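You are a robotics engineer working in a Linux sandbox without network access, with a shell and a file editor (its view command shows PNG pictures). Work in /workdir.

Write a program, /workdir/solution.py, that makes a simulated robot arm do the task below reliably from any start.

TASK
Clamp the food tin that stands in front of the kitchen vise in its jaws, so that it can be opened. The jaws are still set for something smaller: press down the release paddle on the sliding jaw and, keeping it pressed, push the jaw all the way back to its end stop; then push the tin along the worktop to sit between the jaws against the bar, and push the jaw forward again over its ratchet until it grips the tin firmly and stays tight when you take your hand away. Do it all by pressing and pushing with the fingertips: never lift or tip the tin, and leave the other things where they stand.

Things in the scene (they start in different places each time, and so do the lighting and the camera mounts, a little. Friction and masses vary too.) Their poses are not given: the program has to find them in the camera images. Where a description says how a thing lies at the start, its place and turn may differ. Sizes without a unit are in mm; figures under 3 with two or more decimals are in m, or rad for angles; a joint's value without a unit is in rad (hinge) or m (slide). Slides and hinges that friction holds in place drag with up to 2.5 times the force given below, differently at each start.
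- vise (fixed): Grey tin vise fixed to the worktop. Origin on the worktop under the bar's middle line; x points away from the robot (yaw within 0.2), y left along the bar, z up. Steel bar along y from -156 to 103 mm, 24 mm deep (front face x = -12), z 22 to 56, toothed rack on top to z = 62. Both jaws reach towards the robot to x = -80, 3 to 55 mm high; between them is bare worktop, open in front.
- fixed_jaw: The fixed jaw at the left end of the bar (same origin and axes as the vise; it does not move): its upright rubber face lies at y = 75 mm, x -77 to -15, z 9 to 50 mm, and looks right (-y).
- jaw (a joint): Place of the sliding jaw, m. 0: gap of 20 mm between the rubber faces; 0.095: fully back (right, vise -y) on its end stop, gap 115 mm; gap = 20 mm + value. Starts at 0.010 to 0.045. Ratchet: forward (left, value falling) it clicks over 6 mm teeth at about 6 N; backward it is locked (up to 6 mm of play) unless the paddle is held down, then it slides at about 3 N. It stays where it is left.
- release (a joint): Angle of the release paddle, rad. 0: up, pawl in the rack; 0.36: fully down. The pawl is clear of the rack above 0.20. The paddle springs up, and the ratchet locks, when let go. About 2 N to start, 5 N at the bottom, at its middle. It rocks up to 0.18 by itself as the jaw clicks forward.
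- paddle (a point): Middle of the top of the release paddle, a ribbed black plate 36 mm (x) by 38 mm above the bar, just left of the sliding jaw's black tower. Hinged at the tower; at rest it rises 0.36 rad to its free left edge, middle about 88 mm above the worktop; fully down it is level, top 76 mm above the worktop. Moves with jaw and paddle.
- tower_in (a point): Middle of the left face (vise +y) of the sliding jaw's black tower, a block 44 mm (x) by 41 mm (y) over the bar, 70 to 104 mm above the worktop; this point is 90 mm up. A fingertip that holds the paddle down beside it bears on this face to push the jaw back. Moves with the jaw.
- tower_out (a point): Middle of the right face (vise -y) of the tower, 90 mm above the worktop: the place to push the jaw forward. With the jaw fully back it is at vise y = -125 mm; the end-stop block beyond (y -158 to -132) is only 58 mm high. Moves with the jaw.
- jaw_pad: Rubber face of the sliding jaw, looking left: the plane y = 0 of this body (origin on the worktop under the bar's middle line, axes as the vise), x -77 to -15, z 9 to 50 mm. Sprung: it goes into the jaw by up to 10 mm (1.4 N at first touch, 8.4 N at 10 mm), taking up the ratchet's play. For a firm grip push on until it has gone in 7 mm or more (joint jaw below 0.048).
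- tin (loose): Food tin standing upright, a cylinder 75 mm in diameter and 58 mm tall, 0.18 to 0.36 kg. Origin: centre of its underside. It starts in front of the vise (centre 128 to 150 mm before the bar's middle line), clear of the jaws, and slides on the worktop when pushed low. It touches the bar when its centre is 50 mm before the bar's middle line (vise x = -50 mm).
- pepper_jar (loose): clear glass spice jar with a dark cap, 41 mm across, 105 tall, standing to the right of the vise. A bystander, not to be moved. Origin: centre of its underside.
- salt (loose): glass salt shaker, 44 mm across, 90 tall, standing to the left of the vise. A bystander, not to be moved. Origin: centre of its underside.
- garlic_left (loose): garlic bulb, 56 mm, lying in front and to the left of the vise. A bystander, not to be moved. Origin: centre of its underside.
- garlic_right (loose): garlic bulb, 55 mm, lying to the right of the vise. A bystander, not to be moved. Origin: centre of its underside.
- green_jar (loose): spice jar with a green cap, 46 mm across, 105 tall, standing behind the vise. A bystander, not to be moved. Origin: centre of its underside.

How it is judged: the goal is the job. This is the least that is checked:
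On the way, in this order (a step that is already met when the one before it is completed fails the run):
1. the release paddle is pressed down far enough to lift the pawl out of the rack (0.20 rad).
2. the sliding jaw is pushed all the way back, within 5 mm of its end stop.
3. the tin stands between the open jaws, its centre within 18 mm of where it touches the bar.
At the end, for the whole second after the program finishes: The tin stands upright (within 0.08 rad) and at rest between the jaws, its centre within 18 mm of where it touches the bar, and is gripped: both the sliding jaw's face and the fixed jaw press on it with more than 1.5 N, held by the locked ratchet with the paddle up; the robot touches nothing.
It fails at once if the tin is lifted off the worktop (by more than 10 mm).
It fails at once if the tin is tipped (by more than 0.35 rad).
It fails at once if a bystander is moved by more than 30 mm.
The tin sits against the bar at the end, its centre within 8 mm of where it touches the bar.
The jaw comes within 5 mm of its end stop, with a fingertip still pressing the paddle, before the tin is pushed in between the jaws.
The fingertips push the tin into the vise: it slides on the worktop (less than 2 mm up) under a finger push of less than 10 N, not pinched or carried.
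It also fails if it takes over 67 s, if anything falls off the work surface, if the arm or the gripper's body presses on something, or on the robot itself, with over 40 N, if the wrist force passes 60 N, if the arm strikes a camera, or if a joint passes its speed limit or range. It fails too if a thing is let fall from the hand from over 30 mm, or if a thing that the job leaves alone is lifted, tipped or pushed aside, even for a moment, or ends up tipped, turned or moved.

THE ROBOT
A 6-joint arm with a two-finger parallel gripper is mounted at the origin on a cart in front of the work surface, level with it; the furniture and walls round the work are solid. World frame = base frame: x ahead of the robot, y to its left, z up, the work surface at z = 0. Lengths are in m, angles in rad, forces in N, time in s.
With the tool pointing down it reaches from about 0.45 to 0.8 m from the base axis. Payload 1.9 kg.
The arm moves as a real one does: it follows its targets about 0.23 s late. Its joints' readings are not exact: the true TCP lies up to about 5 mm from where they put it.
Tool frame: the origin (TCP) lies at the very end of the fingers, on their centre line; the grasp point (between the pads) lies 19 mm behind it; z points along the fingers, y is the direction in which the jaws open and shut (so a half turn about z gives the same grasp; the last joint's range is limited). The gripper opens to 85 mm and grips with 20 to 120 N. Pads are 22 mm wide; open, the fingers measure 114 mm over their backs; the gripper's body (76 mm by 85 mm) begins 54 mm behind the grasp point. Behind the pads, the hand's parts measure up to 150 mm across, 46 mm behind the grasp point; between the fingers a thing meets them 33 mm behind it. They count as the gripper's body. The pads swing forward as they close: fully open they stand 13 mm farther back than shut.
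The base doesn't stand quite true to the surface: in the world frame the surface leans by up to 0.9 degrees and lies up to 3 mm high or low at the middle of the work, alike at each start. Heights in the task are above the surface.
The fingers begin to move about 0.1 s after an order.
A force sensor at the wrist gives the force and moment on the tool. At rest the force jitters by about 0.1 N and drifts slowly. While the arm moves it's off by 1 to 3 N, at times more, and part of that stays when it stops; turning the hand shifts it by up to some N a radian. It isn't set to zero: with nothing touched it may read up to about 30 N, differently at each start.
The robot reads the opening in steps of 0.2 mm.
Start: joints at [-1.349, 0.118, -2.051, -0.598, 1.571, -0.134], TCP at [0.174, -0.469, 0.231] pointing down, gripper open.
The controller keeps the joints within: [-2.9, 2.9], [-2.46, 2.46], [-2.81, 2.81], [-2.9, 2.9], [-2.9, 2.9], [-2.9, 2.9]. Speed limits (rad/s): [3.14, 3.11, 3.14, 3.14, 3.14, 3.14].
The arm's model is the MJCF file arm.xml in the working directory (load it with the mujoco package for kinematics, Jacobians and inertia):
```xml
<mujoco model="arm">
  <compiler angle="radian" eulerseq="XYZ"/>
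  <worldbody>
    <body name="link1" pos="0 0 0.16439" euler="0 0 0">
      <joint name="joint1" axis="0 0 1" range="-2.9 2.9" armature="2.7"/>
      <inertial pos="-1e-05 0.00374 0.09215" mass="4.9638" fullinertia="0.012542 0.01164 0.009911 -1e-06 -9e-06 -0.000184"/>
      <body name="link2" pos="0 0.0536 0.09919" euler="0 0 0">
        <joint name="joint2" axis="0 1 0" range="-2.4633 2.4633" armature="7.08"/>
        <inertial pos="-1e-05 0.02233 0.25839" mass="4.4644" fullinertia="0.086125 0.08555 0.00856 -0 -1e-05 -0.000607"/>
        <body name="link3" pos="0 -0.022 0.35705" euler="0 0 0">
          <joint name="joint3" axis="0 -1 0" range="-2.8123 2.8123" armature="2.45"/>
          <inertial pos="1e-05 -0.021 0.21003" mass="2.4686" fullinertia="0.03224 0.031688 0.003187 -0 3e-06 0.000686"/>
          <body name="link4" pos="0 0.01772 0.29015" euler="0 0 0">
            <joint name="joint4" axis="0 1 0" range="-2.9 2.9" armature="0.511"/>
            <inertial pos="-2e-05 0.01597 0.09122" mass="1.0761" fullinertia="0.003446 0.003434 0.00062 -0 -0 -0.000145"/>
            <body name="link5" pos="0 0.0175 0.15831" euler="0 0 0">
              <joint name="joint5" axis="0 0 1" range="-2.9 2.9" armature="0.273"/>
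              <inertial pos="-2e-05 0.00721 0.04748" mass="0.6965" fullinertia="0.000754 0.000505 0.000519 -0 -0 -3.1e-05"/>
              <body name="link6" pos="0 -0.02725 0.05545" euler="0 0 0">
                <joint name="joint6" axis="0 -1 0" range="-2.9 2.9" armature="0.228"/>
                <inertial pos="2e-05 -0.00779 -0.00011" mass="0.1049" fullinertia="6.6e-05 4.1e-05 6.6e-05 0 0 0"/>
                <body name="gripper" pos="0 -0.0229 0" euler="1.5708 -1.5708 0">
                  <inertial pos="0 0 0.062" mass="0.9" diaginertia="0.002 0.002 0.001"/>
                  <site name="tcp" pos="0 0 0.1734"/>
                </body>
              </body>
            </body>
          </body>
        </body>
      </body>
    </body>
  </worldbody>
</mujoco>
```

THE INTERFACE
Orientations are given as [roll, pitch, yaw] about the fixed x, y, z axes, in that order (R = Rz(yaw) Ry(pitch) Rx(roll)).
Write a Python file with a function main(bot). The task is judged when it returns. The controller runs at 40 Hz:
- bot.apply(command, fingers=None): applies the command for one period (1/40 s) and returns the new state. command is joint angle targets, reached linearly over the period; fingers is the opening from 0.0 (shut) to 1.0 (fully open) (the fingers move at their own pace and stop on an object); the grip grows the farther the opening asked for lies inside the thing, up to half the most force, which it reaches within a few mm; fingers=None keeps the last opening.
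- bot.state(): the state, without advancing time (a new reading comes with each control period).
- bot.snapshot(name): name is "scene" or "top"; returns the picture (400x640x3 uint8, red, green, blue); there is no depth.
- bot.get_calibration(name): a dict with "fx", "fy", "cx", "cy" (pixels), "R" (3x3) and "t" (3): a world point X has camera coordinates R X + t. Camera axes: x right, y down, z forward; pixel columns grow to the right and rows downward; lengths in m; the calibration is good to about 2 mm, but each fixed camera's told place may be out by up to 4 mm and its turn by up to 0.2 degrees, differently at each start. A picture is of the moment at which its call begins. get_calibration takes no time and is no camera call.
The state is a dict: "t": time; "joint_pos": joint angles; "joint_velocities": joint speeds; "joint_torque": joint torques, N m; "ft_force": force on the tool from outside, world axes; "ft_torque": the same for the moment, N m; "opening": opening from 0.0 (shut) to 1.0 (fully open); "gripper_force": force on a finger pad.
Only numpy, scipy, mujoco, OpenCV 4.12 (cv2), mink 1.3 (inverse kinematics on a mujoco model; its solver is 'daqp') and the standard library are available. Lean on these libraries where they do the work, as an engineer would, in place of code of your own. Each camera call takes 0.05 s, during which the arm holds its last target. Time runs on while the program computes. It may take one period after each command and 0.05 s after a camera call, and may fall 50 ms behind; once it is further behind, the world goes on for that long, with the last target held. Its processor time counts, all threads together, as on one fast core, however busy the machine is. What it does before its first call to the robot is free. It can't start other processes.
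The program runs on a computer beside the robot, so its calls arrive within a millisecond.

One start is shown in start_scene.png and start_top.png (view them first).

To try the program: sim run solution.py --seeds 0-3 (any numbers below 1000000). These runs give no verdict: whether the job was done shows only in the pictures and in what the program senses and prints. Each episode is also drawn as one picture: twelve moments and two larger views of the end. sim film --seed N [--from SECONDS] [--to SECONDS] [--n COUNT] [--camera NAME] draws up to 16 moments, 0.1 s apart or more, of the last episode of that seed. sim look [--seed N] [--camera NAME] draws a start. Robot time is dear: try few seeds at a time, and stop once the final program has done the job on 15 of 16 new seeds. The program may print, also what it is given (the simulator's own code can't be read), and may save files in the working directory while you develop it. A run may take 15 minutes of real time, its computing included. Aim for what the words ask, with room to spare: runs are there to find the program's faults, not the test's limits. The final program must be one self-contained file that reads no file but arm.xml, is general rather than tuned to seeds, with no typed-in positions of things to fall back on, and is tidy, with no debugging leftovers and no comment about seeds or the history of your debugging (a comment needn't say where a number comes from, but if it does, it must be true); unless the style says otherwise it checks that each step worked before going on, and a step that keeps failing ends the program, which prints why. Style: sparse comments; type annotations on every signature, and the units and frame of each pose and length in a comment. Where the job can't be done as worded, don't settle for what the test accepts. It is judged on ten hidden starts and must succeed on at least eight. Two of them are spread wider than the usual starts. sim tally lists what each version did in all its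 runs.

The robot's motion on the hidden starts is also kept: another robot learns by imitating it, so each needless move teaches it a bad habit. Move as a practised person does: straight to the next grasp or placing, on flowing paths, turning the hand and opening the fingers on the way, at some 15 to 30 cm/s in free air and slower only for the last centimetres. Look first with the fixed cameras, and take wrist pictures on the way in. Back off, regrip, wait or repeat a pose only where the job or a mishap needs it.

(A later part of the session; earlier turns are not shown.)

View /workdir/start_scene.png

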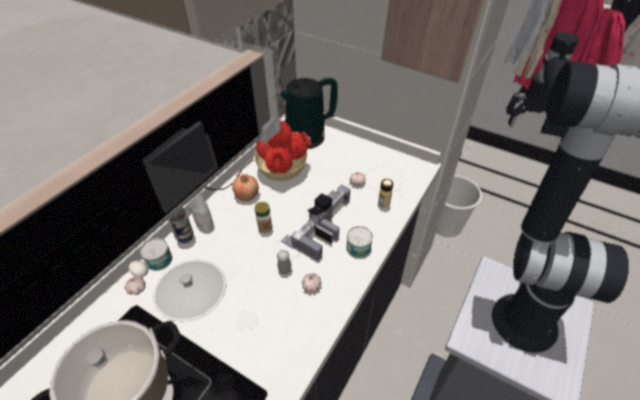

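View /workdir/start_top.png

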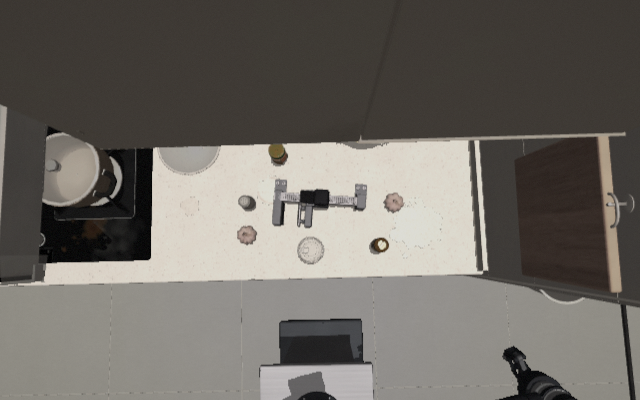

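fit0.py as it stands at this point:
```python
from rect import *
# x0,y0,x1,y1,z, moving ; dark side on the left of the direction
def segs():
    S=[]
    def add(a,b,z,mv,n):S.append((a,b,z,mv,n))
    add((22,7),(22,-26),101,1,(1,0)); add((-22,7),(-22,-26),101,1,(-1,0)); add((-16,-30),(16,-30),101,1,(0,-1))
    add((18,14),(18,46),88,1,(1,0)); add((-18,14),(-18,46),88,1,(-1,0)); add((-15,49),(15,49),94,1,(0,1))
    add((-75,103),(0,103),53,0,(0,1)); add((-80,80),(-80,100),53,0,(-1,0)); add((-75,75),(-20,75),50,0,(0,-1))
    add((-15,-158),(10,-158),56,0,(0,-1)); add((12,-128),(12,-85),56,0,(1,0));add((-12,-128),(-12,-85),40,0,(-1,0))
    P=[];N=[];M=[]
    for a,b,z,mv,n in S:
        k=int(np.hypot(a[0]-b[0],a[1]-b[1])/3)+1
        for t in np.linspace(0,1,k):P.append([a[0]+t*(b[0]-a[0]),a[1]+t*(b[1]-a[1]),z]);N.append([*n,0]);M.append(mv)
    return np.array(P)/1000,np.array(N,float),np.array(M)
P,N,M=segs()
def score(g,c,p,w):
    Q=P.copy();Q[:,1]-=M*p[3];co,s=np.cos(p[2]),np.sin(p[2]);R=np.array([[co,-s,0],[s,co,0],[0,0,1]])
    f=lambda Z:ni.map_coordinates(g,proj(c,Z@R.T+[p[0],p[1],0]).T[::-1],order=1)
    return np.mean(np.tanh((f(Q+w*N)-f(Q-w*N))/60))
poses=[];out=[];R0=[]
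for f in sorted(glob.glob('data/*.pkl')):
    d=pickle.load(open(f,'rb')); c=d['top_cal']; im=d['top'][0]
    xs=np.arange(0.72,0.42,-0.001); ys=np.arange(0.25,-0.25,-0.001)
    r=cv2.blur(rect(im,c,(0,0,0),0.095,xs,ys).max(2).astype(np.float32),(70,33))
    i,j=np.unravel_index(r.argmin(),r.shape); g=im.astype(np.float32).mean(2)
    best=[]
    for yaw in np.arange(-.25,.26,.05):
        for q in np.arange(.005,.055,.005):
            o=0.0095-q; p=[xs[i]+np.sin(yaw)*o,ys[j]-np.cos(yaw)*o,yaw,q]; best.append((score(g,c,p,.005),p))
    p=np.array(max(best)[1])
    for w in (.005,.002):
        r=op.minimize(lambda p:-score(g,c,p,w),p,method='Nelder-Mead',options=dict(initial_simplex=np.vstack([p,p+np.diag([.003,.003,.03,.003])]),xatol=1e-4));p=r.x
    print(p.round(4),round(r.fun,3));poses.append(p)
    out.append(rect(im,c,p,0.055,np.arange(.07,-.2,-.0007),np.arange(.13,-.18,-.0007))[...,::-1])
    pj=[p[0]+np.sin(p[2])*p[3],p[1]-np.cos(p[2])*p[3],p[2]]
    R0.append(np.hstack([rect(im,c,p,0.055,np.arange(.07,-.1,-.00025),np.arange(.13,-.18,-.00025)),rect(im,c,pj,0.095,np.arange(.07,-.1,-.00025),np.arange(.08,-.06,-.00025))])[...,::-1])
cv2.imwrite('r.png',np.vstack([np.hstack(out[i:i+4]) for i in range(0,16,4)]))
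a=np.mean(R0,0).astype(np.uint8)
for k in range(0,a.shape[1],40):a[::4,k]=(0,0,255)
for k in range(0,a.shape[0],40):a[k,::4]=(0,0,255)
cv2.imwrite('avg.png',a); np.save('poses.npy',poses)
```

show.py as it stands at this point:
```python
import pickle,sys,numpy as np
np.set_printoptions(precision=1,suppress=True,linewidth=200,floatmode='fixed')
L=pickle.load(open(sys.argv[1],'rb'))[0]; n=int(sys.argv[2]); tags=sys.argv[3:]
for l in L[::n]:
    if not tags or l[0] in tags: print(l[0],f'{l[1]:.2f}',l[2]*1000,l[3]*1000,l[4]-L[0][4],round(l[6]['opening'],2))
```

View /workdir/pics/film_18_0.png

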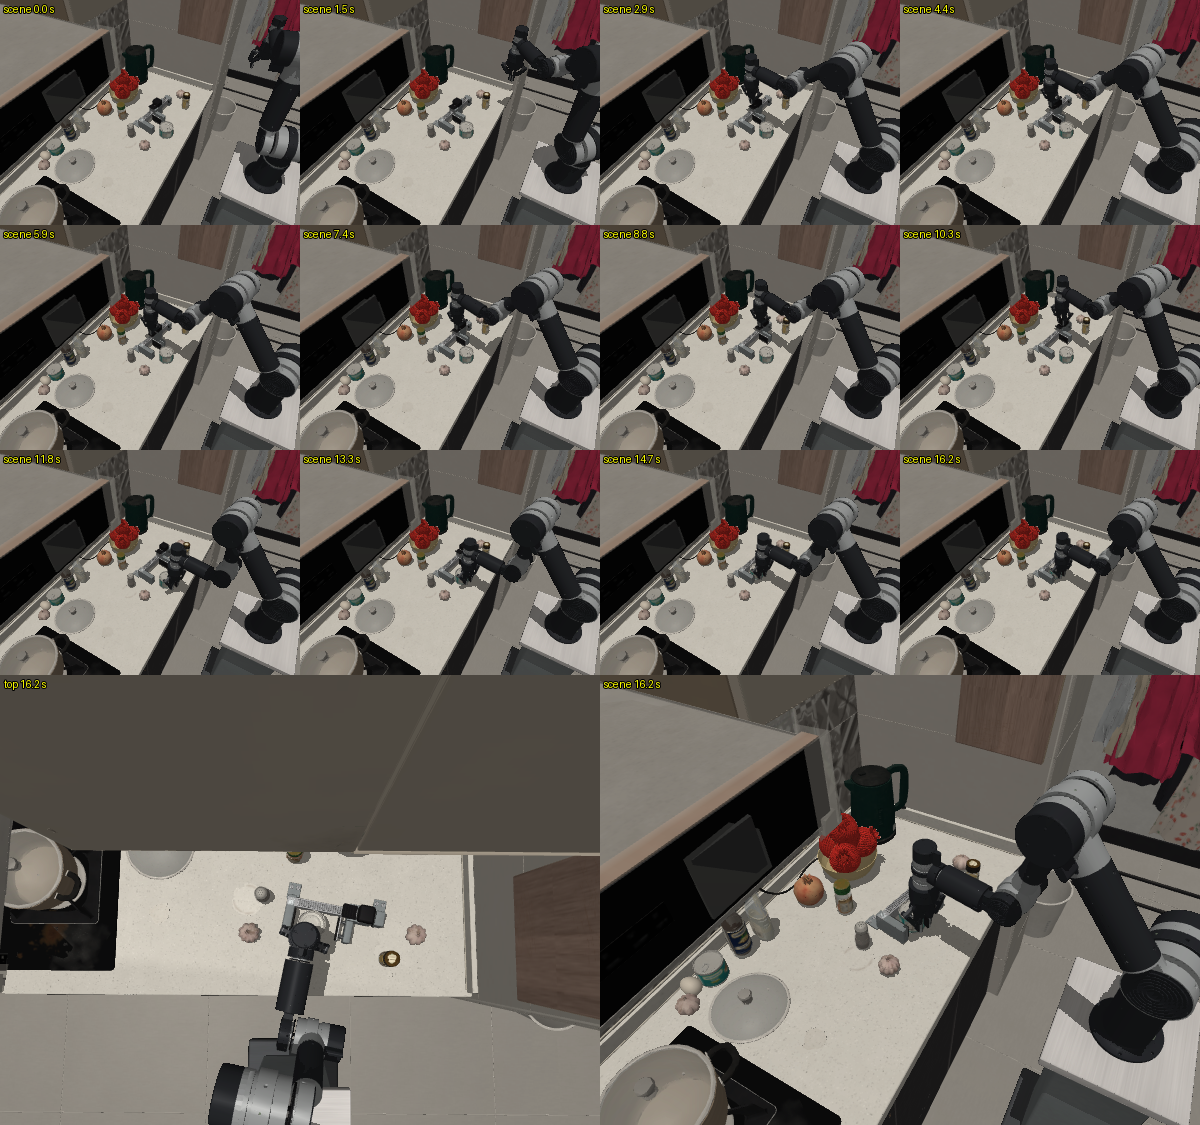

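```bash
cd /workdir; cat > ident.py <<'E'
import pickle,numpy as np
from scipy import optimize,signal
np.set_printoptions(precision=2,suppress=True,linewidth=220,floatmode='fixed')
L=pickle.load(open('logs/e_0.625_-0.089.pkl','rb'))[0]
t=np.array([l[1] for l in L]);qc=np.array([l[5] for l in L]);q=np.array([l[6]['joint_pos'] for l in L]);tq=np.array([l[6]['joint_torque'] for l in L])
tt=np.arange(t[0]-.3,t[-1],.001); m=(t<4.7)|((t>10.4)&(t<15.3))
def sim(j,p):
    u=np.interp(tt-p[0],t,qc[:,j])-qc[0,j]
    for T in p[1:]:
        a=np.exp(-.001/abs(T)); u=signal.lfilter([1-a],[1,-a],u)
    return np.interp(t,tt,u)+qc[0,j]
S=[]
for j in range(6):
    r=optimize.least_squares(lambda p:(sim(j,p)-q[:,j])[m],[.1,.1,.03]); print(j,r.x*1000,np.std(r.fun)*1000); S.append(sim(j,r.x))
for a,b in((3.25,4.2),(9.75,10.3),(12.1,12.6),(15.3,16.3)):
    i0=np.searchsorted(t,a);print()
    for i in range(i0,np.searchsorted(t,b)):
        print(f'{t[i]:.3f}',(qc[i]-qc[i0])[:4]*1000,(q[i]-qc[i0])[:4]*1000,(tq[i]-tq[i0])[:4],L[i][4]-L[i0][4])
E
python ident.py
```

```text
0 [ 83.91 130.13  18.35] 1.8650510253418184
1 [104.45 137.65   0.06] 1.7366588036315127
2 [103.00 131.15   0.15] 2.055836318677805
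3 [ 55.00 135.00  44.33] 1.1045325654467162
4 [1187.14  883.30  839.39] 0.17779724565903818
5 [ 46.18 130.75  53.75] 0.6766563407702172

3.250 [0.00 0.00 0.00 0.00] [-0.65 -2.49 -0.71  1.03] [0.00 0.00 0.00 0.00] [0.00 0.00 0.00]
3.275 [ 0.00  0.00  0.00 -0.00] [-0.57 -2.15 -0.63  0.84] [ 0.02  0.06 -0.01 -0.02] [-0.17  0.23 -0.26]
3.300 [0.00 0.00 0.00 0.00] [-0.51 -1.89 -0.54  0.66] [ 0.02  0.09  0.00 -0.01] [-0.08  0.11 -0.20]
3.325 [ 0.00  0.00  0.00 -0.00] [-0.44 -1.66 -0.48  0.58] [ 0.01  0.09  0.01 -0.03] [-0.04  0.01 -0.13]
3.350 [-0.00  1.04 -0.35 -1.39] [-0.40 -1.42 -0.43  0.47] [ 0.03  0.13 -0.00 -0.02] [-0.13  0.03  0.17]
3.375 [-0.00  2.08 -0.70 -2.78] [-0.37 -1.23 -0.34  0.37] [-0.02  0.28  0.00 -0.05] [-0.26 -0.08 -0.18]
3.400 [-0.00  3.12 -1.05 -4.17] [-0.33 -1.02 -0.32  0.28] [ 0.00  0.73 -0.07 -0.08] [-0.17  0.06 -0.04]
3.425 [-0.00  4.17 -1.39 -5.56] [-0.26 -0.86 -0.29  0.11] [ 0.02  1.18 -0.16 -0.12] [-0.10  0.02 -0.09]
3.450 [-0.00  5.21 -1.73 -6.94] [-0.24 -0.58 -0.30 -0.18] [ 0.01  1.58 -0.31 -0.13] [-0.21  0.12 -0.10]
3.475 [-0.00  6.26 -2.07 -8.33] [-0.20 -0.25 -0.28 -0.66] [ 0.02  1.78 -0.58 -0.11] [-0.11  0.14  0.03]
3.500 [-0.00  7.30 -2.41 -9.71] [-0.17  0.18 -0.30 -1.27] [-0.00  1.89 -0.92 -0.10] [-0.16  0.33 -0.06]
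3.525 [ -0.00   8.35  -2.74 -11.09] [-0.16  0.76 -0.25 -1.98] [ 0.01  1.83 -1.31 -0.09] [ 0.01  0.20 -0.28]
3.550 [ -0.00   9.40  -3.07 -12.48] [-0.12  1.41 -0.29 -2.78] [-0.01  1.72 -1.77 -0.10] [-0.05 -0.00 -0.04]
3.575 [ -0.00  10.46  -3.40 -13.86] [-0.09  2.15 -0.29 -3.68] [-0.01  1.57 -2.30 -0.08] [-0.26  0.07 -0.15]
3.600 [ -0.00  11.51  -3.73 -15.24] [-0.09  2.99 -0.31 -4.65] [-0.01  1.36 -2.89 -0.10] [-0.45  0.16 -0.30]
3.625 [ -0.00  12.56  -4.05 -16.62] [-0.05  3.84 -0.29 -5.69] [-0.00  1.22 -3.53 -0.10] [-0.23  0.09 -0.30]
3.650 [ -0.00  13.62  -4.38 -17.99] [-0.05  4.76 -0.31 -6.80] [ 0.01  1.06 -4.23 -0.09] [-0.30  0.15 -0.17]
3.675 [ -0.00  14.68  -4.70 -19.37] [-0.06  5.73 -0.27 -7.93] [ 0.01  0.93 -5.00 -0.10] [-0.31  0.26 -0.22]
3.700 [ -0.00  15.73  -5.01 -20.75] [-0.03  6.71 -0.30 -9.11] [ 0.02  0.82 -5.83 -0.11] [-0.23  0.13 -0.09]
3.725 [ -0.00  16.79  -5.33 -22.12] [ -0.02   7.68  -0.29 -10.38] [ 0.01  0.76 -6.72 -0.11] [-0.53 -0.03 -0.15]
3.750 [ -0.00  17.86  -5.64 -23.50] [ -0.04   8.69  -0.31 -11.61] [ 0.00  0.68 -7.65 -0.09] [-0.11  0.21 -0.42]
3.775 [ -0.00  18.92  -5.95 -24.87] [  0.00   9.71  -0.30 -12.88] [ 0.01  0.65 -8.61 -0.09] [-0.18  0.06 -0.07]
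3.800 [ -0.00  19.98  -6.26 -26.24] [ -0.04  10.75  -0.27 -14.16] [ 0.03  0.64 -9.65 -0.09] [-0.07  0.07 -0.09]
3.825 [ -0.00  21.05  -6.56 -27.61] [  0.00  11.79  -0.30 -15.52] [  0.05   0.60 -10.74  -0.09] [-0.21 -0.01 -0.07]
3.850 [ -0.00  22.11  -6.86 -28.98] [ -0.05  12.77  -0.35 -16.85] [  0.04   0.70 -11.11  -0.04] [-0.04  0.09  0.14]
3.875 [ -0.00  23.18  -7.16 -30.35] [ -0.03  13.80  -0.73 -18.22] [  0.03   0.79 -11.04  -0.01] [0.15 0.10 0.02]
3.900 [ -0.00  24.25  -7.46 -31.71] [ -0.02  14.83  -1.21 -19.57] [  0.04   0.81 -10.81   0.00] [ 0.07 -0.15 -0.28]
3.925 [ -0.00  25.32  -7.76 -33.08] [ -0.00  15.86  -1.82 -20.91] [  0.04   0.75 -10.51  -0.04] [-0.29  0.20 -0.20]
3.950 [ -0.00  26.40  -8.05 -34.45] [ -0.01  16.90  -2.50 -22.18] [  0.03   0.67 -10.28  -0.07] [-0.15  0.31 -0.20]
3.975 [ -0.00  27.47  -8.34 -35.81] [ -0.01  17.94  -3.24 -23.52] [  0.04   0.59 -10.11  -0.10] [-0.07  0.04 -0.05]
4.000 [ -0.00  28.54  -8.63 -37.17] [ -0.01  18.99  -3.87 -24.86] [  0.05   0.51 -10.01  -0.12] [-0.60  0.36 -0.26]
4.025 [ -0.00  29.62  -8.91 -38.53] [  0.02  20.07  -4.49 -26.20] [ 0.05  0.43 -9.99 -0.13] [-0.32  0.34 -0.09]
4.050 [ -0.00  30.70  -9.20 -39.89] [ -0.01  21.12  -5.09 -27.56] [  0.04   0.41 -10.00  -0.11] [-0.10  0.12 -0.25]
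4.075 [ -0.00  31.78  -9.48 -41.25] [ -0.00  22.22  -5.58 -28.92] [  0.06   0.40 -10.05  -0.10] [-0.11  0.13  0.07]
4.100 [ -0.00  32.86  -9.76 -42.61] [ -0.03  23.27  -6.06 -30.33] [  0.05   0.42 -10.11  -0.09] [-0.08 -0.05 -0.12]
4.125 [ -0.00  33.94 -10.03 -43.97] [ -0.01  24.34  -6.51 -31.66] [  0.07   0.40 -10.17  -0.09] [-0.07 -0.11 -0.11]
4.150 [ -0.00  35.02 -10.30 -45.32] [ -0.03  25.40  -6.87 -33.03] [  0.07   0.43 -10.21  -0.08] [-0.28  0.22 -0.07]
4.175 [ -0.00  36.10 -10.58 -46.68] [ -0.03  26.46  -7.27 -34.37] [  0.06   0.43 -10.24  -0.07] [-0.15  0.07 -0.02]

9.750 [0.00 0.00 0.00 0.00] [11.35 -1.06 -5.85 -5.01] [0.00 0.00 0.00 0.00] [0.00 0.00 0.00]
9.775 [0.00 0.00 0.00 0.00] [11.36 -1.06 -5.86 -4.97] [-0.01  0.00  0.01 -0.00] [0.06 0.13 0.16]
9.800 [0.00 0.00 0.00 0.00] [11.35 -1.04 -5.84 -4.98] [-0.03 -0.02 -0.00  0.00] [ 0.12  0.43 -0.12]
9.825 [0.00 0.00 0.00 0.00] [11.31 -1.04 -5.81 -4.95] [-0.01 -0.03 -0.01  0.00] [ 0.43  0.12 -0.27]
9.850 [ 0.12 -0.99  0.11  1.10] [11.31 -1.05 -5.81 -4.96] [-0.02 -0.04  0.00  0.00] [0.41 0.34 0.12]
9.875 [ 0.35 -2.97  0.32  3.29] [11.32 -1.05 -5.81 -4.94] [-0.01 -0.16  0.00  0.02] [ 0.21  0.36 -0.13]
9.900 [ 0.72 -5.96  0.57  6.53] [11.33 -1.04 -5.81 -4.93] [ 0.01 -0.94  0.00  0.09] [ 0.21  0.38 -0.08]
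9.925 [  1.24 -10.00   0.76  10.76] [11.32 -1.02 -5.79 -4.84] [ 0.16 -2.84 -0.07  0.24] [0.81 0.24 0.15]
9.950 [  1.94 -15.11   0.78  15.89] [11.34 -0.90 -5.25 -4.96] [ 0.42 -6.24 -2.74  0.87] [ 29.13  -2.39 -18.75]
9.975 [  2.83 -21.33   0.48  21.81] [11.26 -0.74 -4.48 -4.85] [  0.81 -11.50  -4.44   1.60] [ 31.22  -3.99 -25.94]
10.000 [  3.97 -28.72  -0.35  28.38] [11.28 -0.80 -3.62 -4.36] [  1.39 -18.91  -5.43   2.10] [ 34.00  -4.47 -25.45]
10.025 [  5.39 -37.33  -1.98  35.35] [11.28 -0.88 -2.85 -3.42] [  2.19 -25.57  -6.41   2.57] [ 35.00  -3.78 -26.26]
10.050 [  7.14 -47.19  -4.68  42.51] [11.30 -1.54 -2.33 -1.57] [  3.23 -29.82  -6.42   2.39] [ 34.74  -4.08 -27.34]
10.075 [  9.27 -58.31  -8.80  49.51] [11.27 -2.98 -2.28  1.41] [  4.59 -32.70  -6.03   1.82] [ 32.87  -5.04 -28.26]
10.100 [ 11.84 -70.67 -14.64  56.02] [11.20 -5.30 -2.38  5.54] [  6.31 -35.48  -7.25   0.65] [ 28.98  -6.98 -32.10]
10.125 [ 14.87 -84.20 -22.51  61.68] [11.12 -8.50 -2.50 10.90] [  8.45 -38.89  -8.98  -1.14] [ 23.85  -8.84 -34.40]
10.150 [ 18.40 -98.78 -32.64  66.14] [ 11.06 -12.71  -2.98  16.85] [ 11.09 -41.03  -9.29  -2.36] [ 19.24 -11.23 -33.11]
10.175 [  22.44 -114.24  -45.14   69.10] [ 11.00 -18.06  -4.27  22.58] [ 14.31 -41.92  -9.31  -2.66] [ 17.97 -12.72 -32.00]
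10.200 [  26.99 -130.42  -60.03   70.38] [ 10.97 -24.62  -6.38  27.85] [ 18.13 -42.00  -9.66  -2.57] [ 17.35 -12.96 -31.99]
10.225 [  32.04 -147.12  -77.26   69.86] [ 11.00 -32.37  -9.40  32.75] [ 21.91 -41.61 -10.35  -2.42] [ 16.21 -14.00 -30.34]
10.250 [  37.27 -163.20  -95.53   67.67] [ 11.12 -41.37 -13.39  37.31] [ 24.93 -40.16 -11.67  -2.16] [ 14.49 -18.45 -26.79]
10.275 [  42.62 -178.65 -114.58   64.07] [ 11.65 -51.60 -18.49  41.23] [ 27.64 -37.42 -13.51  -1.63] [ 13.84 -22.65 -23.58]

12.175 [0.00 0.00 0.00 0.00] [ 0.64 -0.78 -3.96 -3.56] [0.00 0.00 0.00 0.00] [0.00 0.00 0.00]
12.200 [-0.71 -0.05  4.00  4.05] [ 0.65 -0.67 -3.97 -3.64] [-0.04  0.04  0.18  0.06] [0.05 0.22 0.16]
12.225 [-1.43 -0.08  8.00  8.08] [ 0.65 -0.58 -3.98 -3.66] [-0.21  0.06  1.21  0.32] [-0.38  0.45  0.04]
12.250 [-2.13 -0.09 12.01 12.10] [ 0.68 -0.46 -3.96 -3.66] [-0.72  0.01  3.17  1.03] [0.03 0.33 0.05]
12.275 [-2.84 -0.08 16.01 16.10] [ 0.67 -0.40 -3.94 -3.65] [-1.37  0.03  5.94  2.11] [-0.01  0.03 -0.09]
12.300 [-3.53 -0.05 20.02 20.08] [ 0.67 -0.35 -3.97 -3.63] [-2.20  0.03  9.53  3.58] [-0.27  0.32 -0.13]
12.325 [-4.23 -0.01 24.04 24.04] [ 0.69 -0.32 -3.79 -3.66] [-3.13 -0.02 12.26  5.43] [-0.66  0.33 -0.24]
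12.350 [-4.92  0.06 28.06 27.99] [ 0.69 -0.30 -2.93 -3.16] [-4.20  0.07 13.15  6.43] [-0.26  0.28  0.14]
12.375 [-5.61  0.15 32.08 31.93] [ 0.66 -0.27 -1.12 -1.36] [-5.38  0.16 12.98  6.33] [-0.62  0.34 -0.18]
12.400 [-6.30  0.25 36.10 35.85] [ 0.67 -0.22  1.46  1.57] [-6.67  0.17 12.35  5.89] [-0.82  0.28 -0.06]
12.425 [-6.98  0.38 40.13 39.75] [ 0.67 -0.18  4.62  5.05] [-8.06  0.11 11.61  5.58] [-0.54  0.53 -0.35]
12.450 [-7.65  0.52 44.16 43.64] [ 0.68 -0.15  8.24  8.74] [-9.57  0.02 10.97  5.44] [-0.76  0.12  0.22]
12.475 [-8.33  0.68 48.19 47.51] [ 0.69 -0.13 12.06 12.42] [-11.19   0.01  10.54   5.45] [-0.67  0.38  0.37]
12.500 [-9.00  0.86 52.23 51.37] [ 0.67 -0.09 16.02 16.02] [-12.44   0.02  10.24   5.52] [-0.22  0.61  0.07]
12.525 [-9.67  1.05 56.27 55.21] [ 0.47  0.04 20.01 19.72] [-12.61   0.04  10.13   5.53] [-0.44  0.67 -0.09]
12.550 [-10.33   1.27  60.31  59.04] [ 0.07  0.06 24.02 23.44] [-12.43   0.06  10.10   5.57] [-0.33  0.59  0.35]
12.575 [-10.99   1.50  64.36  62.86] [-0.60  0.16 28.03 27.25] [-12.22   0.02  10.15   5.54] [-0.23  0.64  0.15]

15.300 [0.00 0.00 0.00 0.00] [ 0.71 -1.48 -6.26 -4.75] [0.00 0.00 0.00 0.00] [0.00 0.00 0.00]
15.325 [-0.08  0.17  0.69  0.53] [ 0.62 -1.32 -5.55 -4.23] [-0.01  0.01 -0.01 -0.01] [-0.15  0.06 -0.03]
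15.350 [-0.16  0.33  1.38  1.05] [ 0.56 -1.15 -4.85 -3.71] [-0.00 -0.03  0.00 -0.02] [-0.01 -0.20  0.13]
15.375 [-0.23  0.50  2.08  1.58] [ 0.48 -0.99 -4.17 -3.18] [-0.01 -0.01  0.02 -0.03] [ 0.05 -0.00  0.02]
15.400 [-0.31  0.66  2.77  2.11] [ 0.41 -0.79 -3.47 -2.63] [ 0.01 -0.03  0.03 -0.03] [-0.18 -0.00  0.09]
15.425 [-0.39  0.83  3.46  2.63] [ 0.33 -0.63 -2.89 -1.97] [-0.13 -0.20  0.55 -0.31] [-2.67  0.39  0.77]
15.450 [-0.47  1.00  4.15  3.16] [ 0.33 -0.48 -2.39 -1.24] [-0.47 -0.00  1.26 -0.43] [-4.91  0.81  3.80]
15.475 [-0.55  1.16  4.85  3.69] [ 0.29 -0.40 -2.00 -0.68] [-0.69  0.80  1.90 -0.32] [-8.17  0.46  6.30]
15.500 [-0.55  1.16  4.85  3.69] [ 0.32 -0.38 -1.64 -0.16] [-0.85  1.60  2.71 -0.33] [-11.08   0.25   8.72]
15.525 [-0.55  1.16  4.85  3.69] [ 0.32 -0.40 -1.32  0.36] [-0.97  2.36  3.40 -0.37] [-13.67   0.26  10.80]
15.550 [-0.55  1.16  4.85  3.69] [ 0.32 -0.39 -1.03  0.87] [-1.04  2.80  3.88 -0.41] [-15.73  -0.02  12.73]
15.575 [-0.55  1.16  4.85  3.69] [ 0.35 -0.41 -0.77  1.37] [-1.14  3.15  4.31 -0.43] [-18.07   0.04  15.27]
15.600 [-0.55  1.16  4.85  3.69] [ 0.34 -0.39 -0.52  1.86] [-1.21  3.46  4.63 -0.49] [-18.89   0.40  15.65]
15.625 [-0.55  1.16  4.85  3.69] [ 0.37 -0.42 -0.30  2.27] [-1.26  3.68  4.96 -0.53] [-20.63   1.04  17.19]
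15.650 [-0.55  1.16  4.85  3.69] [ 0.35 -0.43 -0.11  2.59] [-1.30  3.87  5.31 -0.51] [-22.13   0.57  18.66]
15.675 [-0.55  1.16  4.85  3.69] [ 0.37 -0.41  0.04  2.88] [-1.30  4.04  5.58 -0.49] [-23.31   0.66  20.05]
15.700 [-0.55  1.16  4.85  3.69] [ 0.34 -0.45  0.14  3.12] [-1.35  4.18  5.83 -0.46] [-24.66   0.65  20.94]
15.725 [-0.55  1.16  4.85  3.69] [ 0.37 -0.47  0.26  3.28] [-1.36  4.30  6.00 -0.44] [-25.39   0.56  21.67]
15.750 [-0.55  1.16  4.85  3.69] [ 0.36 -0.43  0.31  3.44] [-1.38  4.37  6.17 -0.45] [-25.91   0.54  22.13]
15.775 [-0.55  1.16  4.85  3.69] [ 0.35 -0.47  0.40  3.56] [-1.40  4.47  6.28 -0.44] [-26.74   0.65  22.66]
15.800 [-0.55  1.16  4.85  3.69] [ 0.40 -0.47  0.44  3.64] [-1.40  4.52  6.38 -0.42] [-27.22   0.64  23.29]
15.825 [-0.55  1.16  4.85  3.69] [ 0.35 -0.48  0.50  3.74] [-1.43  4.57  6.47 -0.41] [-27.59   0.59  23.60]
15.850 [-0.55  1.16  4.85  3.69] [ 0.36 -0.47  0.53  3.81] [-1.40  4.60  6.55 -0.41] [-27.96   0.74  24.26]
15.875 [-0.55  1.16  4.85  3.69] [ 0.37 -0.51  0.54  3.85] [-1.41  4.64  6.60 -0.41] [-28.19   0.51  24.64]
15.900 [-0.55  1.16  4.85  3.69] [ 0.38 -0.48  0.62  3.92] [-1.42  4.65  6.66 -0.41] [-28.29   0.54  24.54]
15.925 [-0.55  1.16  4.85  3.69] [ 0.35 -0.49  0.61  3.97] [-1.44  4.67  6.69 -0.40] [-28.61   0.60  24.61]
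15.950 [-0.55  1.16  4.85  3.69] [ 0.39 -0.48  0.63  4.00] [-1.43  4.67  6.73 -0.39] [-28.69   0.72  25.01]
15.975 [-0.55  1.16  4.85  3.69] [ 0.37 -0.51  0.62  4.01] [-1.44  4.71  6.75 -0.37] [-29.10   0.76  25.14]
16.000 [-0.55  1.16  4.85  3.69] [ 0.38 -0.49  0.65  4.06] [-1.44  4.73  6.79 -0.39] [-28.78   0.58  25.22]
16.025 [-0.55  1.16  4.85  3.69] [ 0.39 -0.48  0.66  4.06] [-1.44  4.73  6.79 -0.36] [-28.88   0.40  25.39]
16.050 [-0.55  1.16  4.85  3.69] [ 0.38 -0.50  0.66  4.02] [-1.45  4.73  6.81 -0.40] [-29.34   0.54  25.26]
16.075 [-0.38  0.77  3.33  2.56] [ 0.39 -0.50  0.70  4.09] [-1.43  4.74  6.84 -0.39] [-29.33   0.53  25.55]
16.100 [-0.04 -0.08  0.30  0.38] [ 0.38 -0.48  0.65  4.10] [-1.43  4.70  6.78 -0.39] [-28.96   0.68  25.70]
16.125 [ 0.47 -1.62 -4.25 -2.63] [ 0.36 -0.47  0.66  4.10] [-1.35  4.37  6.30 -0.50] [-29.01   0.60  25.23]
16.150 [  1.14  -4.15 -10.25  -6.10] [ 0.38 -0.49  0.69  4.08] [-1.14  3.55  5.12 -0.80] [-29.25   0.45  25.42]
16.175 [  1.92  -8.11 -17.54  -9.43] [ 0.36 -0.69  0.63  4.05] [-0.78  1.89  3.00 -1.35] [-44.98  -3.59  41.32]
```

```bash
cd /workdir; cat > solution.py <<'E'
"""Clamp a food tin in a ratchet vise, by pressing and pushing with the fingertips.

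Units are m, rad, N and s. Poses are in the vise frame (origin on the worktop under the bar,
x away from the robot, y left along the bar, z up) unless a comment says otherwise.
"""
from __future__ import annotations

from collections import deque
from dataclasses import dataclass
from typing import Any

import cv2
import mink
import mujoco
import numpy as np
from scipy import interpolate, ndimage, optimize

Array = np.ndarray
X, Y, Z = np.eye(3)
DT = 1 / 40  # s

# Vise and tin: m, vise frame; sliding parts at jaw = 0.
JAW_OPEN, JAW_TIGHT = 0.095, 0.045
TOWER_IN_Y, TOWER_OUT_Y = 0.011, -0.030
PADDLE_MIDDLE = np.array([0.0, 0.030, 0.088])
PADDLE_DOWN_Z = 0.076
JAW_CORNERS = np.array([[-0.080, 0.075, 0.0], [-0.080, -0.040, 0.0]])  # jaw fully back
TIN_RADIUS, TIN_HEIGHT = 0.0375, 0.058
TIN_SEATED_X = -0.0495

# Edges seen from above, mm, vise frame: start (x, y), end (x, y), height,
# direction towards the brighter side, whether the edge slides with the jaw.
VISE_EDGES = [
    ((22, 7), (22, -26), 102, (1, 0), True),  # tower
    ((-16, -30), (16, -30), 101, (0, -1), True),
    ((18, 14), (18, 46), 88, (1, 0), True),  # paddle
    ((-18, 14), (-18, 46), 88, (-1, 0), True),
    ((-15, 49), (15, 49), 94, (0, 1), True),
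    ((-75, 103), (10, 103), 53, (0, 1), False),  # fixed jaw
    ((-80, 80), (-80, 100), 20, (-1, 0), False),
    ((-75, 80), (-18, 80), 54, (0, 1), False),
    ((-12, -128), (-12, -82), 56, (1, 0), False),  # bar
    ((-12, 72), (-12, 48), 56, (1, 0), False),
    ((12, -120), (12, -82), 56, (1, 0), False),
    ((-15, -158), (15, -158), 56, (0, -1), False),  # end stop
    ((56, 75), (56, 105), 5, (1, 0), False),  # feet
    ((25, 108), (53, 108), 5, (0, 1), False),
    ((25, 72), (53, 72), 5, (0, -1), False),
    ((56, -160), (56, -130), 5, (1, 0), False),
    ((30, -127), (53, -127), 5, (0, 1), False),
    ((30, -163), (53, -163), 5, (0, -1), False),
]

# Hand: m. The tin is pushed with the sides of both fingertips, a little apart so that it
# stays centred; everything else with the fingers together.
PAD_HALF_WIDTH = 0.011
FULL_OPENING, SHUT_GAP, PUSH_GAP = 0.085, 0.0025, 0.024
PUSH_REACH = PAD_HALF_WIDTH + float(np.sqrt(TIN_RADIUS**2 - (PUSH_GAP / 2) ** 2))  # TCP to tin centre
PUSH_Z, TOWER_PUSH_Z = 0.020, 0.086  # TCP heights, vise frame
ALONG_BAR = -np.pi / 2  # hand yaw, rad, vise frame: the sides of the pads face the tower

FLY_SPEED, FLY_ACCEL = 0.28, 0.7  # m/s, m/s^2
ATTEMPTS = 3


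class StepFailed(Exception):
    """A step of the job did not have its effect."""


def rot_z(yaw: float) -> Array:
    c, s = np.cos(yaw), np.sin(yaw)
    return np.array([[c, -s, 0.0], [s, c, 0.0], [0.0, 0.0, 1.0]])


def grid(xs: Array, ys: Array, z: float) -> Array:
    return np.stack(np.meshgrid(xs, ys, [z], indexing="ij"), axis=-1)[:, :, 0]


@dataclass
class Frame:
    origin: Array  # m, world frame
    yaw: float  # rad, world frame

    def to_world(self, points: Array) -> Array:
        return points @ rot_z(self.yaw).T + self.origin

    def from_world(self, points: Array) -> Array:
        return (points - self.origin) @ rot_z(self.yaw)


def edge_samples() -> tuple[Array, Array, Array]:
    """Points along VISE_EDGES (m, vise frame), their normals and their sliding flags."""
    table = np.array([
        [*(xy / 1000), z / 1000, *normal, 0.0, slides]
        for start, end, z, normal, slides in VISE_EDGES
        for xy in np.linspace(start, end, int(np.hypot(*np.subtract(start, end)) / 3) + 1)
    ])
    return table[:, :3], table[:, 3:6], table[:, 6]


EDGE_POINTS, EDGE_NORMALS, EDGE_SLIDES = edge_samples()


class TopView:
    """One picture from the top camera, and what can be found in it."""

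    def __init__(self, bot: Any) -> None:
        self.grey = bot.snapshot("top").mean(axis=2, dtype=np.float32)
        self.cal = bot.get_calibration("top")

    def brightness(self, points: Array) -> Array:
        """Grey level at points (m, world frame)."""
        cal = self.cal
        p = points @ np.transpose(cal["R"]) + cal["t"]
        rows = cal["fy"] * p[..., 1] / p[..., 2] + cal["cy"]
        cols = cal["fx"] * p[..., 0] / p[..., 2] + cal["cx"]
        return ndimage.map_coordinates(self.grey, [rows, cols], order=1, mode="nearest")

    def edge_match(self, vise: Frame, jaw: float, reach: float) -> Array:
        """Contrast (-1 to 1) at each edge point, taken `reach` m to either side of it."""
        points = EDGE_POINTS - np.outer(EDGE_SLIDES * jaw, Y)
        sides = np.stack([points + reach * EDGE_NORMALS, points - reach * EDGE_NORMALS])
        bright, dark = self.brightness(vise.to_world(sides))
        return np.tanh((bright - dark) / 50)

    def dark_spots(self, count: int) -> list[Array]:
        """Likeliest centres (m, world frame) of the black tower and paddle, within the arm's reach."""
        points = grid(np.arange(0.44, 0.84, 0.002), np.arange(-0.32, 0.32, 0.002), 0.095)
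        patch = cv2.blur(self.brightness(points), (36, 16))
        score = np.roll(patch, 22, axis=0) + np.roll(patch, -22, axis=0) - 3 * patch
        peaks = score == ndimage.maximum_filter(score, 25)
        return list(points[peaks][np.argsort(-score[peaks])[:count]])

    def find_vise(self) -> tuple[Frame, float]:
        """The vise frame and the place of its jaw (m)."""

        def misfit(pose: Array, reach: float) -> float:
            # pose: x, y (m) and yaw (rad) in the world frame, jaw (m)
            return -self.edge_match(Frame(np.r_[pose[:2], 0.0], pose[2]), pose[3], reach).mean()

        def refine(pose: Array) -> Array:
            for reach in (0.004, 0.002):
                simplex = np.vstack([pose, pose + np.diag([0.003, 0.003, 0.03, 0.003])])
                options = {"initial_simplex": simplex, "xatol": 2e-4, "fatol": 1e-3}
                pose = optimize.minimize(misfit, pose, (reach,), "Nelder-Mead", options=options).x
            return pose

        spot_y = (TOWER_OUT_Y + PADDLE_MIDDLE[1] + 0.019) / 2  # m, vise frame, jaw = 0
        guesses = [
            np.r_[(spot - rot_z(yaw) @ Y * (spot_y - jaw))[:2], yaw, jaw]
            for spot in self.dark_spots(4)
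            for yaw in np.arange(-0.32, 0.33, 0.04)
            for jaw in np.arange(0.004, 0.06, 0.006)
        ]
        guesses.sort(key=lambda pose: misfit(pose, 0.006))
        best = min(map(refine, guesses[:4]), key=lambda pose: misfit(pose, 0.002))
        if misfit(best, 0.002) > -0.42:
            raise StepFailed("the vise is not recognised in the top picture")
        return Frame(np.r_[best[:2], 0.0], best[2]), best[3]

    def find_jaw(self, vise: Frame) -> float:
        """Place of the jaw (m) in a vise whose frame is known."""
        places = np.arange(0.0, JAW_OPEN + 0.006, 0.0005)
        match = [self.edge_match(vise, jaw, 0.002)[EDGE_SLIDES > 0].mean() for jaw in places]
        if max(match) < 0.3:
            raise StepFailed("the sliding jaw is not recognised in the top picture")
        return places[np.argmax(match)]

    def find_tin(self, vise: Frame, near: Array, span: float, half_arc: float = np.pi) -> Array:
        """Centre of the tin's underside (m, vise frame), within `span` m of `near`.

        Matches the thin dark rim of the lid, over `half_arc` rad to each side of its far point.
        """
        angles = np.linspace(-half_arc, half_arc, 48, endpoint=False) + half_arc / 48
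        spokes = np.column_stack([np.cos(angles), np.sin(angles), np.zeros_like(angles)])
        centre = near
        for half, pitch in ((span, 0.002), (0.002, 0.0004)):
            steps = np.arange(-half, half + pitch / 2, pitch)
            centres = grid(centre[0] + steps, centre[1] + steps, TIN_HEIGHT).reshape(-1, 3)
            lid, rim, outside = (
                self.brightness(vise.to_world(centres[:, None] + (TIN_RADIUS + offset) * spokes))
                for offset in (-0.005, -0.001, 0.004)
            )
            match = (np.tanh((lid - rim) / 25) + np.tanh((outside - rim) / 25)).mean(axis=1) / 2
            centre = centres[np.argmax(match)]
        if match.max() < 0.3:
            raise StepFailed("the tin is not recognised in the top picture")
        return np.r_[centre[:2], 0.0]


class Arm:
    """Moves the downward-pointing hand in the vise frame."""

    def __init__(self, bot: Any, model: mujoco.MjModel, vise: Frame) -> None:
        self.bot, self.vise = bot, vise
        self.state = bot.state()
        self.sensed = mink.Configuration(model, self.state["joint_pos"])
        self.commanded = mink.Configuration(model, self.state["joint_pos"])
        self.task = mink.FrameTask("tcp", "site", position_cost=1.0, orientation_cost=0.5)
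        self.limits = [mink.ConfigurationLimit(model)]
        pose = self.sensed.get_transform_frame_to_world("tcp", "site")
        self.target = self.tcp()  # m, vise frame
        self.yaw = pose.rotation().compute_yaw_radians() - vise.yaw  # rad, vise frame
        self.gap = self.state["opening"] * FULL_OPENING  # m
        self.readings: deque[Array] = deque(maxlen=5)  # N, vise axes
        self.bias = np.zeros(3)

    def tcp(self) -> Array:
        """Where the joints put the TCP now (m, vise frame)."""
        self.sensed.update(self.state["joint_pos"])
        return self.vise.from_world(self.sensed.get_transform_frame_to_world("tcp", "site").translation())

    def force(self) -> Array:
        """Force on the hand since the last tare (N, vise axes)."""
        return self.readings[-1] - self.bias

    def tare(self) -> None:
        self.bias = np.mean(self.readings, axis=0)

    def step(self, target: Array) -> None:
        """Aim the TCP at `target` (m, vise frame) for one control period."""
        self.target = target
        rotation = mink.SO3.from_rpy_radians(np.pi, 0.0, self.vise.yaw + self.yaw)
        self.task.set_target(mink.SE3.from_rotation_and_translation(rotation, self.vise.to_world(target)))
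        for _ in range(2):
            change = mink.solve_ik(self.commanded, [self.task], 1.0, "daqp", damping=1e-6, limits=self.limits)
            self.commanded.integrate_inplace(change, 1.0)
        self.state = self.bot.apply(self.commanded.q, self.gap / FULL_OPENING)
        self.readings.append(self.state["ft_force"] @ rot_z(self.vise.yaw))

    def glide(self, velocity: Array) -> None:
        self.step(self.target + velocity * DT)

    def halt(self, relief: Array) -> None:
        """Stop at a contact: drop the lead of the target over the arm, and ease off by `relief` (m)."""
        self.step(self.tcp() + relief)

    def fly(self, via: list[Array], yaw: float, gap: float, end_speed: float, clear: float = 0.045) -> None:
        """Follow a spline shaped by `via` (m, vise frame) to the last of them.

        The hand turns to `yaw` (rad) and the fingers go to `gap` (m) only once the arm has
        come `clear` m along the way, and so is off whatever it touched.
        """
        points = np.array([self.target, *via])
        degree = min(3, len(via))
        knots = np.r_[np.zeros(degree), np.linspace(0, 1, len(points) - degree + 1), np.ones(degree)]
        path = interpolate.BSpline(knots, points, degree)(np.linspace(0, 1, 300))
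        arc = np.r_[0.0, np.cumsum(np.linalg.norm(np.diff(path, axis=0), axis=1))]
        start, start_yaw, done, speed = self.tcp(), self.yaw, 0.0, 0.0
        while done < arc[-1]:
            left = max(arc[-1] - done - speed * DT, 0.0)
            speed = min(FLY_SPEED, speed + FLY_ACCEL * DT, np.sqrt(end_speed**2 + 2 * FLY_ACCEL * left))
            done += speed * DT
            share = np.interp(done, [clear, max(arc[-1] - 0.02, clear)], [0.0, 1.0])
            self.yaw = start_yaw + (yaw - start_yaw) * share**2 * (3 - 2 * share)
            if np.linalg.norm(self.tcp() - start) >= clear:
                self.gap = gap
            self.step(np.array([np.interp(done, arc, axis) for axis in path.T]))

    def settle(self) -> None:
        for _ in range(16):
            self.step(self.target)


def closing_speed(distance: float, slow: float, fast: float) -> float:
    """Speed (m/s) that tapers from `fast` to `slow` as `distance` (m) runs out."""
    return float(np.clip(distance / 0.2, slow, fast))


def press_paddle(arm: Arm, jaw: float) -> None:
    above = np.array([0.0, TOWER_IN_Y - jaw + 0.025, 0.115])
    high = np.r_[above[:2], 0.18]
    arm.fly([0.3 * arm.target + 0.7 * high + 0.015 * Z, high, above], ALONG_BAR, SHUT_GAP, 0.06, clear=0.0)
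    while True:
        height = arm.tcp()[2]
        if height > 0.104:
            arm.tare()
        elif arm.force()[2] > (8.0 if height < PADDLE_DOWN_Z + 0.008 else 15.0):
            break
        if height < PADDLE_DOWN_Z - 0.014:
            raise StepFailed("the fingertips missed the paddle")
        # The paddle's free edge swings left as it sinks; held back by the pads, it would jam.
        swing = 0.4 if 0.078 < arm.target[2] < 0.097 else 0.0
        arm.glide((swing * Y - Z) * closing_speed(arm.target[2] - PADDLE_DOWN_Z - 0.002, 0.012, 0.06))
    arm.halt(0.0 * Z)
    print("bottom", height)
    if height > PADDLE_DOWN_Z + 0.010:
        raise StepFailed("the paddle did not go down")


def slide_jaw_back(arm: Arm) -> float:
    """Returns how far left (m) of where the camera puts it the arm meets the end stop."""
    stop_y = TOWER_IN_Y - JAW_OPEN + PAD_HALF_WIDTH  # TCP, m, vise frame
    while arm.force()[1] < 14.0:
        if arm.tcp()[1] < stop_y - 0.018:
            raise StepFailed("the jaw's end stop was not felt")
        rise = np.clip(0.00025 * (arm.force()[2] - 8.0), -0.002, 0.004)
        arm.glide(rise * Z - closing_speed(arm.target[1] - stop_y - 0.002, 0.012, 0.06) * Y)
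    offset = arm.tcp()[1] - stop_y
    arm.halt(0.001 * Y)
    print("stop offset", offset)
    if offset > 0.014:
        raise StepFailed("the jaw stuck short of its end stop")
    return offset


def choose_seat(tin: Array) -> Array:
    """Place against the bar (m, vise frame) that a straight push reaches well clear of both jaws."""

    def merit(seat: Array) -> float:
        track = np.linspace(tin, seat, 40)
        clearance = np.linalg.norm(track[:, None] - JAW_CORNERS, axis=2).min() - TIN_RADIUS
        return min(clearance, 0.010) - 0.01 * abs(seat[1] - tin[1])

    return max((np.array([TIN_SEATED_X, y, 0.0]) for y in np.arange(0.006, 0.028, 0.001)), key=merit)


def push_tin(arm: Arm, tin: Array, offset: float) -> Array:
    """Returns the direction of the push (vise frame)."""
    seat = choose_seat(tin)
    ahead = (seat - tin) / np.linalg.norm(seat - tin)
    start = tin + offset * Y + PUSH_Z * Z - (PUSH_REACH + 0.020) * ahead
    lift = arm.target + 0.010 * Y + 0.050 * Z
    via = [lift, 0.7 * lift + 0.3 * np.r_[start[:2], lift[2]], start + 0.095 * Z, start + 0.055 * Z, start]
    arm.fly(via, np.arctan2(ahead[1], ahead[0]), PUSH_GAP, 0.04)

    touch = (seat + offset * Y) @ ahead - PUSH_REACH  # TCP along the push when the tin meets the bar, m
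    while touch - arm.target @ ahead > 0.016:
        arm.glide(0.06 * ahead)
    hand = arm.tcp()
    seen = TopView(arm.bot).find_tin(arm.vise, hand - offset * Y + PUSH_REACH * ahead, 0.014, half_arc=1.2)
    print("seen", seen, hand - offset * Y + PUSH_REACH * ahead, "touch", touch)
    touch = hand @ ahead + (TIN_SEATED_X - seen[0]) / ahead[0]
    while True:
        left = touch - arm.tcp() @ ahead
        if left > 0.005:
            arm.tare()
        elif -arm.force() @ ahead > 1.3:
            break
        if left < -0.006:
            raise StepFailed("the tin was not felt to reach the bar")
        arm.glide(closing_speed(touch - arm.target @ ahead - 0.0015, 0.0025, 0.06) * ahead)
    arm.halt(-0.003 * ahead)
    print("bar left", left, touch)
    return ahead


def close_jaw(arm: Arm, ahead: Array, offset: float) -> None:
    start = np.array([0.0, TOWER_OUT_Y - JAW_OPEN - PAD_HALF_WIDTH - 0.018 + offset, TOWER_PUSH_Z])
    back = arm.target - 0.018 * ahead
    via = [back, np.r_[back[:2], 0.13], start + 0.065 * Z + 0.02 * Y - 0.01 * X, start + 0.035 * Z, start]
    arm.fly(via, ALONG_BAR, SHUT_GAP, 0.04, clear=0.06)
    tight_y = TOWER_OUT_Y - JAW_TIGHT - PAD_HALF_WIDTH + offset
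    while True:
        y = arm.tcp()[1]
        if y < start[1] + 0.004:
            arm.tare()
        elif -arm.force()[1] > 28.0 or y > tight_y + 0.015:
            break
        arm.glide(closing_speed(tight_y - arm.target[1], 0.012, 0.05) * Y)
    arm.halt(-0.001 * Y)
    print("closed", y - tight_y)


def main(bot: Any) -> None:
    model = mujoco.MjModel.from_xml_path("arm.xml")
    try:
        view = TopView(bot)
        vise, jaw = view.find_vise()
        tin = view.find_tin(vise, np.array([-0.139, 0.020, 0.0]), 0.06)
        print(vise, jaw, tin)
        arm = Arm(bot, model, vise)
        press_paddle(arm, jaw)
        offset = slide_jaw_back(arm)
        ahead = push_tin(arm, tin, offset)
        close_jaw(arm, ahead, offset)
        arm.fly([arm.target - 0.02 * Y, arm.target + [-0.03, -0.04, 0.07]], ALONG_BAR, SHUT_GAP, 0.01)
        arm.settle()
        view = TopView(bot)
        print("end", view.find_jaw(vise), view.find_tin(vise, np.array([TIN_SEATED_X, 0.0375, 0.0]), 0.02))
    except StepFailed as reason:
        print(f"Stopped: {reason}.")
E
cat > tail.py <<'E'


import pickle as _pk, sys as _sys
_main = main
_LOG = []; _SN = []; _V = []
_step = Arm.step
def _logstep(self, target):
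    _step(self, target)
    f = _sys._getframe(1); names = []
    while f: names.append(f.f_code.co_name); f = f.f_back
    tag = next((n for n in names if n not in ('glide', 'halt', 'fly', 'settle')), '') + ('*' if 'fly' in names else '!' if 'halt' in names else '')
    _V[:] = [self.vise.origin, self.vise.yaw]
    _LOG.append((tag, self.state['t'], np.array(target), self.tcp(), self.readings[-1].copy(), self.commanded.q.copy(), dict(self.state), self.force()))
Arm.step = _logstep
class _B:
    def __init__(s, b): s.b = b
    def __getattr__(s, n): return getattr(s.b, n)
    def snapshot(s, n):
        im = s.b.snapshot(n); _SN.append((n, im, s.b.get_calibration(n), len(_LOG))); return im
def main(bot):
    try: _main(_B(bot))
    finally:
        if _V:
            n = f'logs/s_{_V[0][0]:.2f}_{_V[0][1]:.2f}_{_V[1]:.2f}.pkl'; print(n)
            _pk.dump((_LOG, _SN, _V), open(n, 'wb'))
E
cat > show.py <<'E'
import pickle,sys,numpy as np
np.set_printoptions(precision=1,suppress=True,linewidth=200,floatmode='fixed')
L=pickle.load(open(sys.argv[1],'rb'))[0]; n=int(sys.argv[2]); a,b=map(float,sys.argv[3:5])
for l in L[::n]:
    if a<=l[1]<=b: print(l[0],f'{l[1]:.2f}',l[2]*1000,l[3]*1000,l[7],round(l[6]['opening'],2))
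E
cat solution.py tail.py > dev.py; sim run dev.py --seeds 0-1
```

```text
seed 0: ran (18.42 s, 0.17 s of it while the program computed)
  peaks (forces smoothed over 0.04 s; joint_speed as a share of its limit): {'wrist_N': 29.47, 'joint_speed': 0.51}
  printed:
    Frame(origin=array([ 0.625403  , -0.08949239,  0.        ]), yaw=np.float64(-0.1936558628967874)) 0.03510856841750475 [-0.1314  0.0404  0.    ]
    bottom 0.07255468803758958
    stop offset -0.006327326452542442
    seen [-0.0781193   0.01821414  0.        ] [-0.0773193   0.02421414  0.01988222] touch -0.09672933897905323
    bar left 0.0023749805456976247 -0.09587348817413255
    closed 0.0004228155311375159
    end 0.049 [-0.0507  0.0339  0.    ]
    logs/s_0.63_-0.09_-0.19.pkl
seed 1: ran (18.99 s, 0.17 s of it while the program computed)
  peaks (forces smoothed over 0.04 s; joint_speed as a share of its limit): {'wrist_N': 31.42, 'joint_speed': 0.61}
  printed:
    Frame(origin=array([ 0.66901759, -0.0315904 ,  0.        ]), yaw=np.float64(0.05540397714131841)) 0.013517838012353092 [-0.1438  0.036   0.    ]
    bottom 0.07341215005458229
    stop offset -0.011608742525238386
    seen [-0.08399868  0.02172261  0.        ] [-0.07759868  0.02612261  0.01988713] touch -0.09701748170741939
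    bar left 0.002791923302805366 -0.09054014147104691
    closed 0.00024518568189696444
    end 0.0495 [-0.0523  0.0351  0.    ]
    logs/s_0.67_-0.03_0.06.pkl
seed 0 drawn, picture: /workdir/pics/film_20_0.png
seed 1 drawn, picture: /workdir/pics/film_20_1.png
2 run
```

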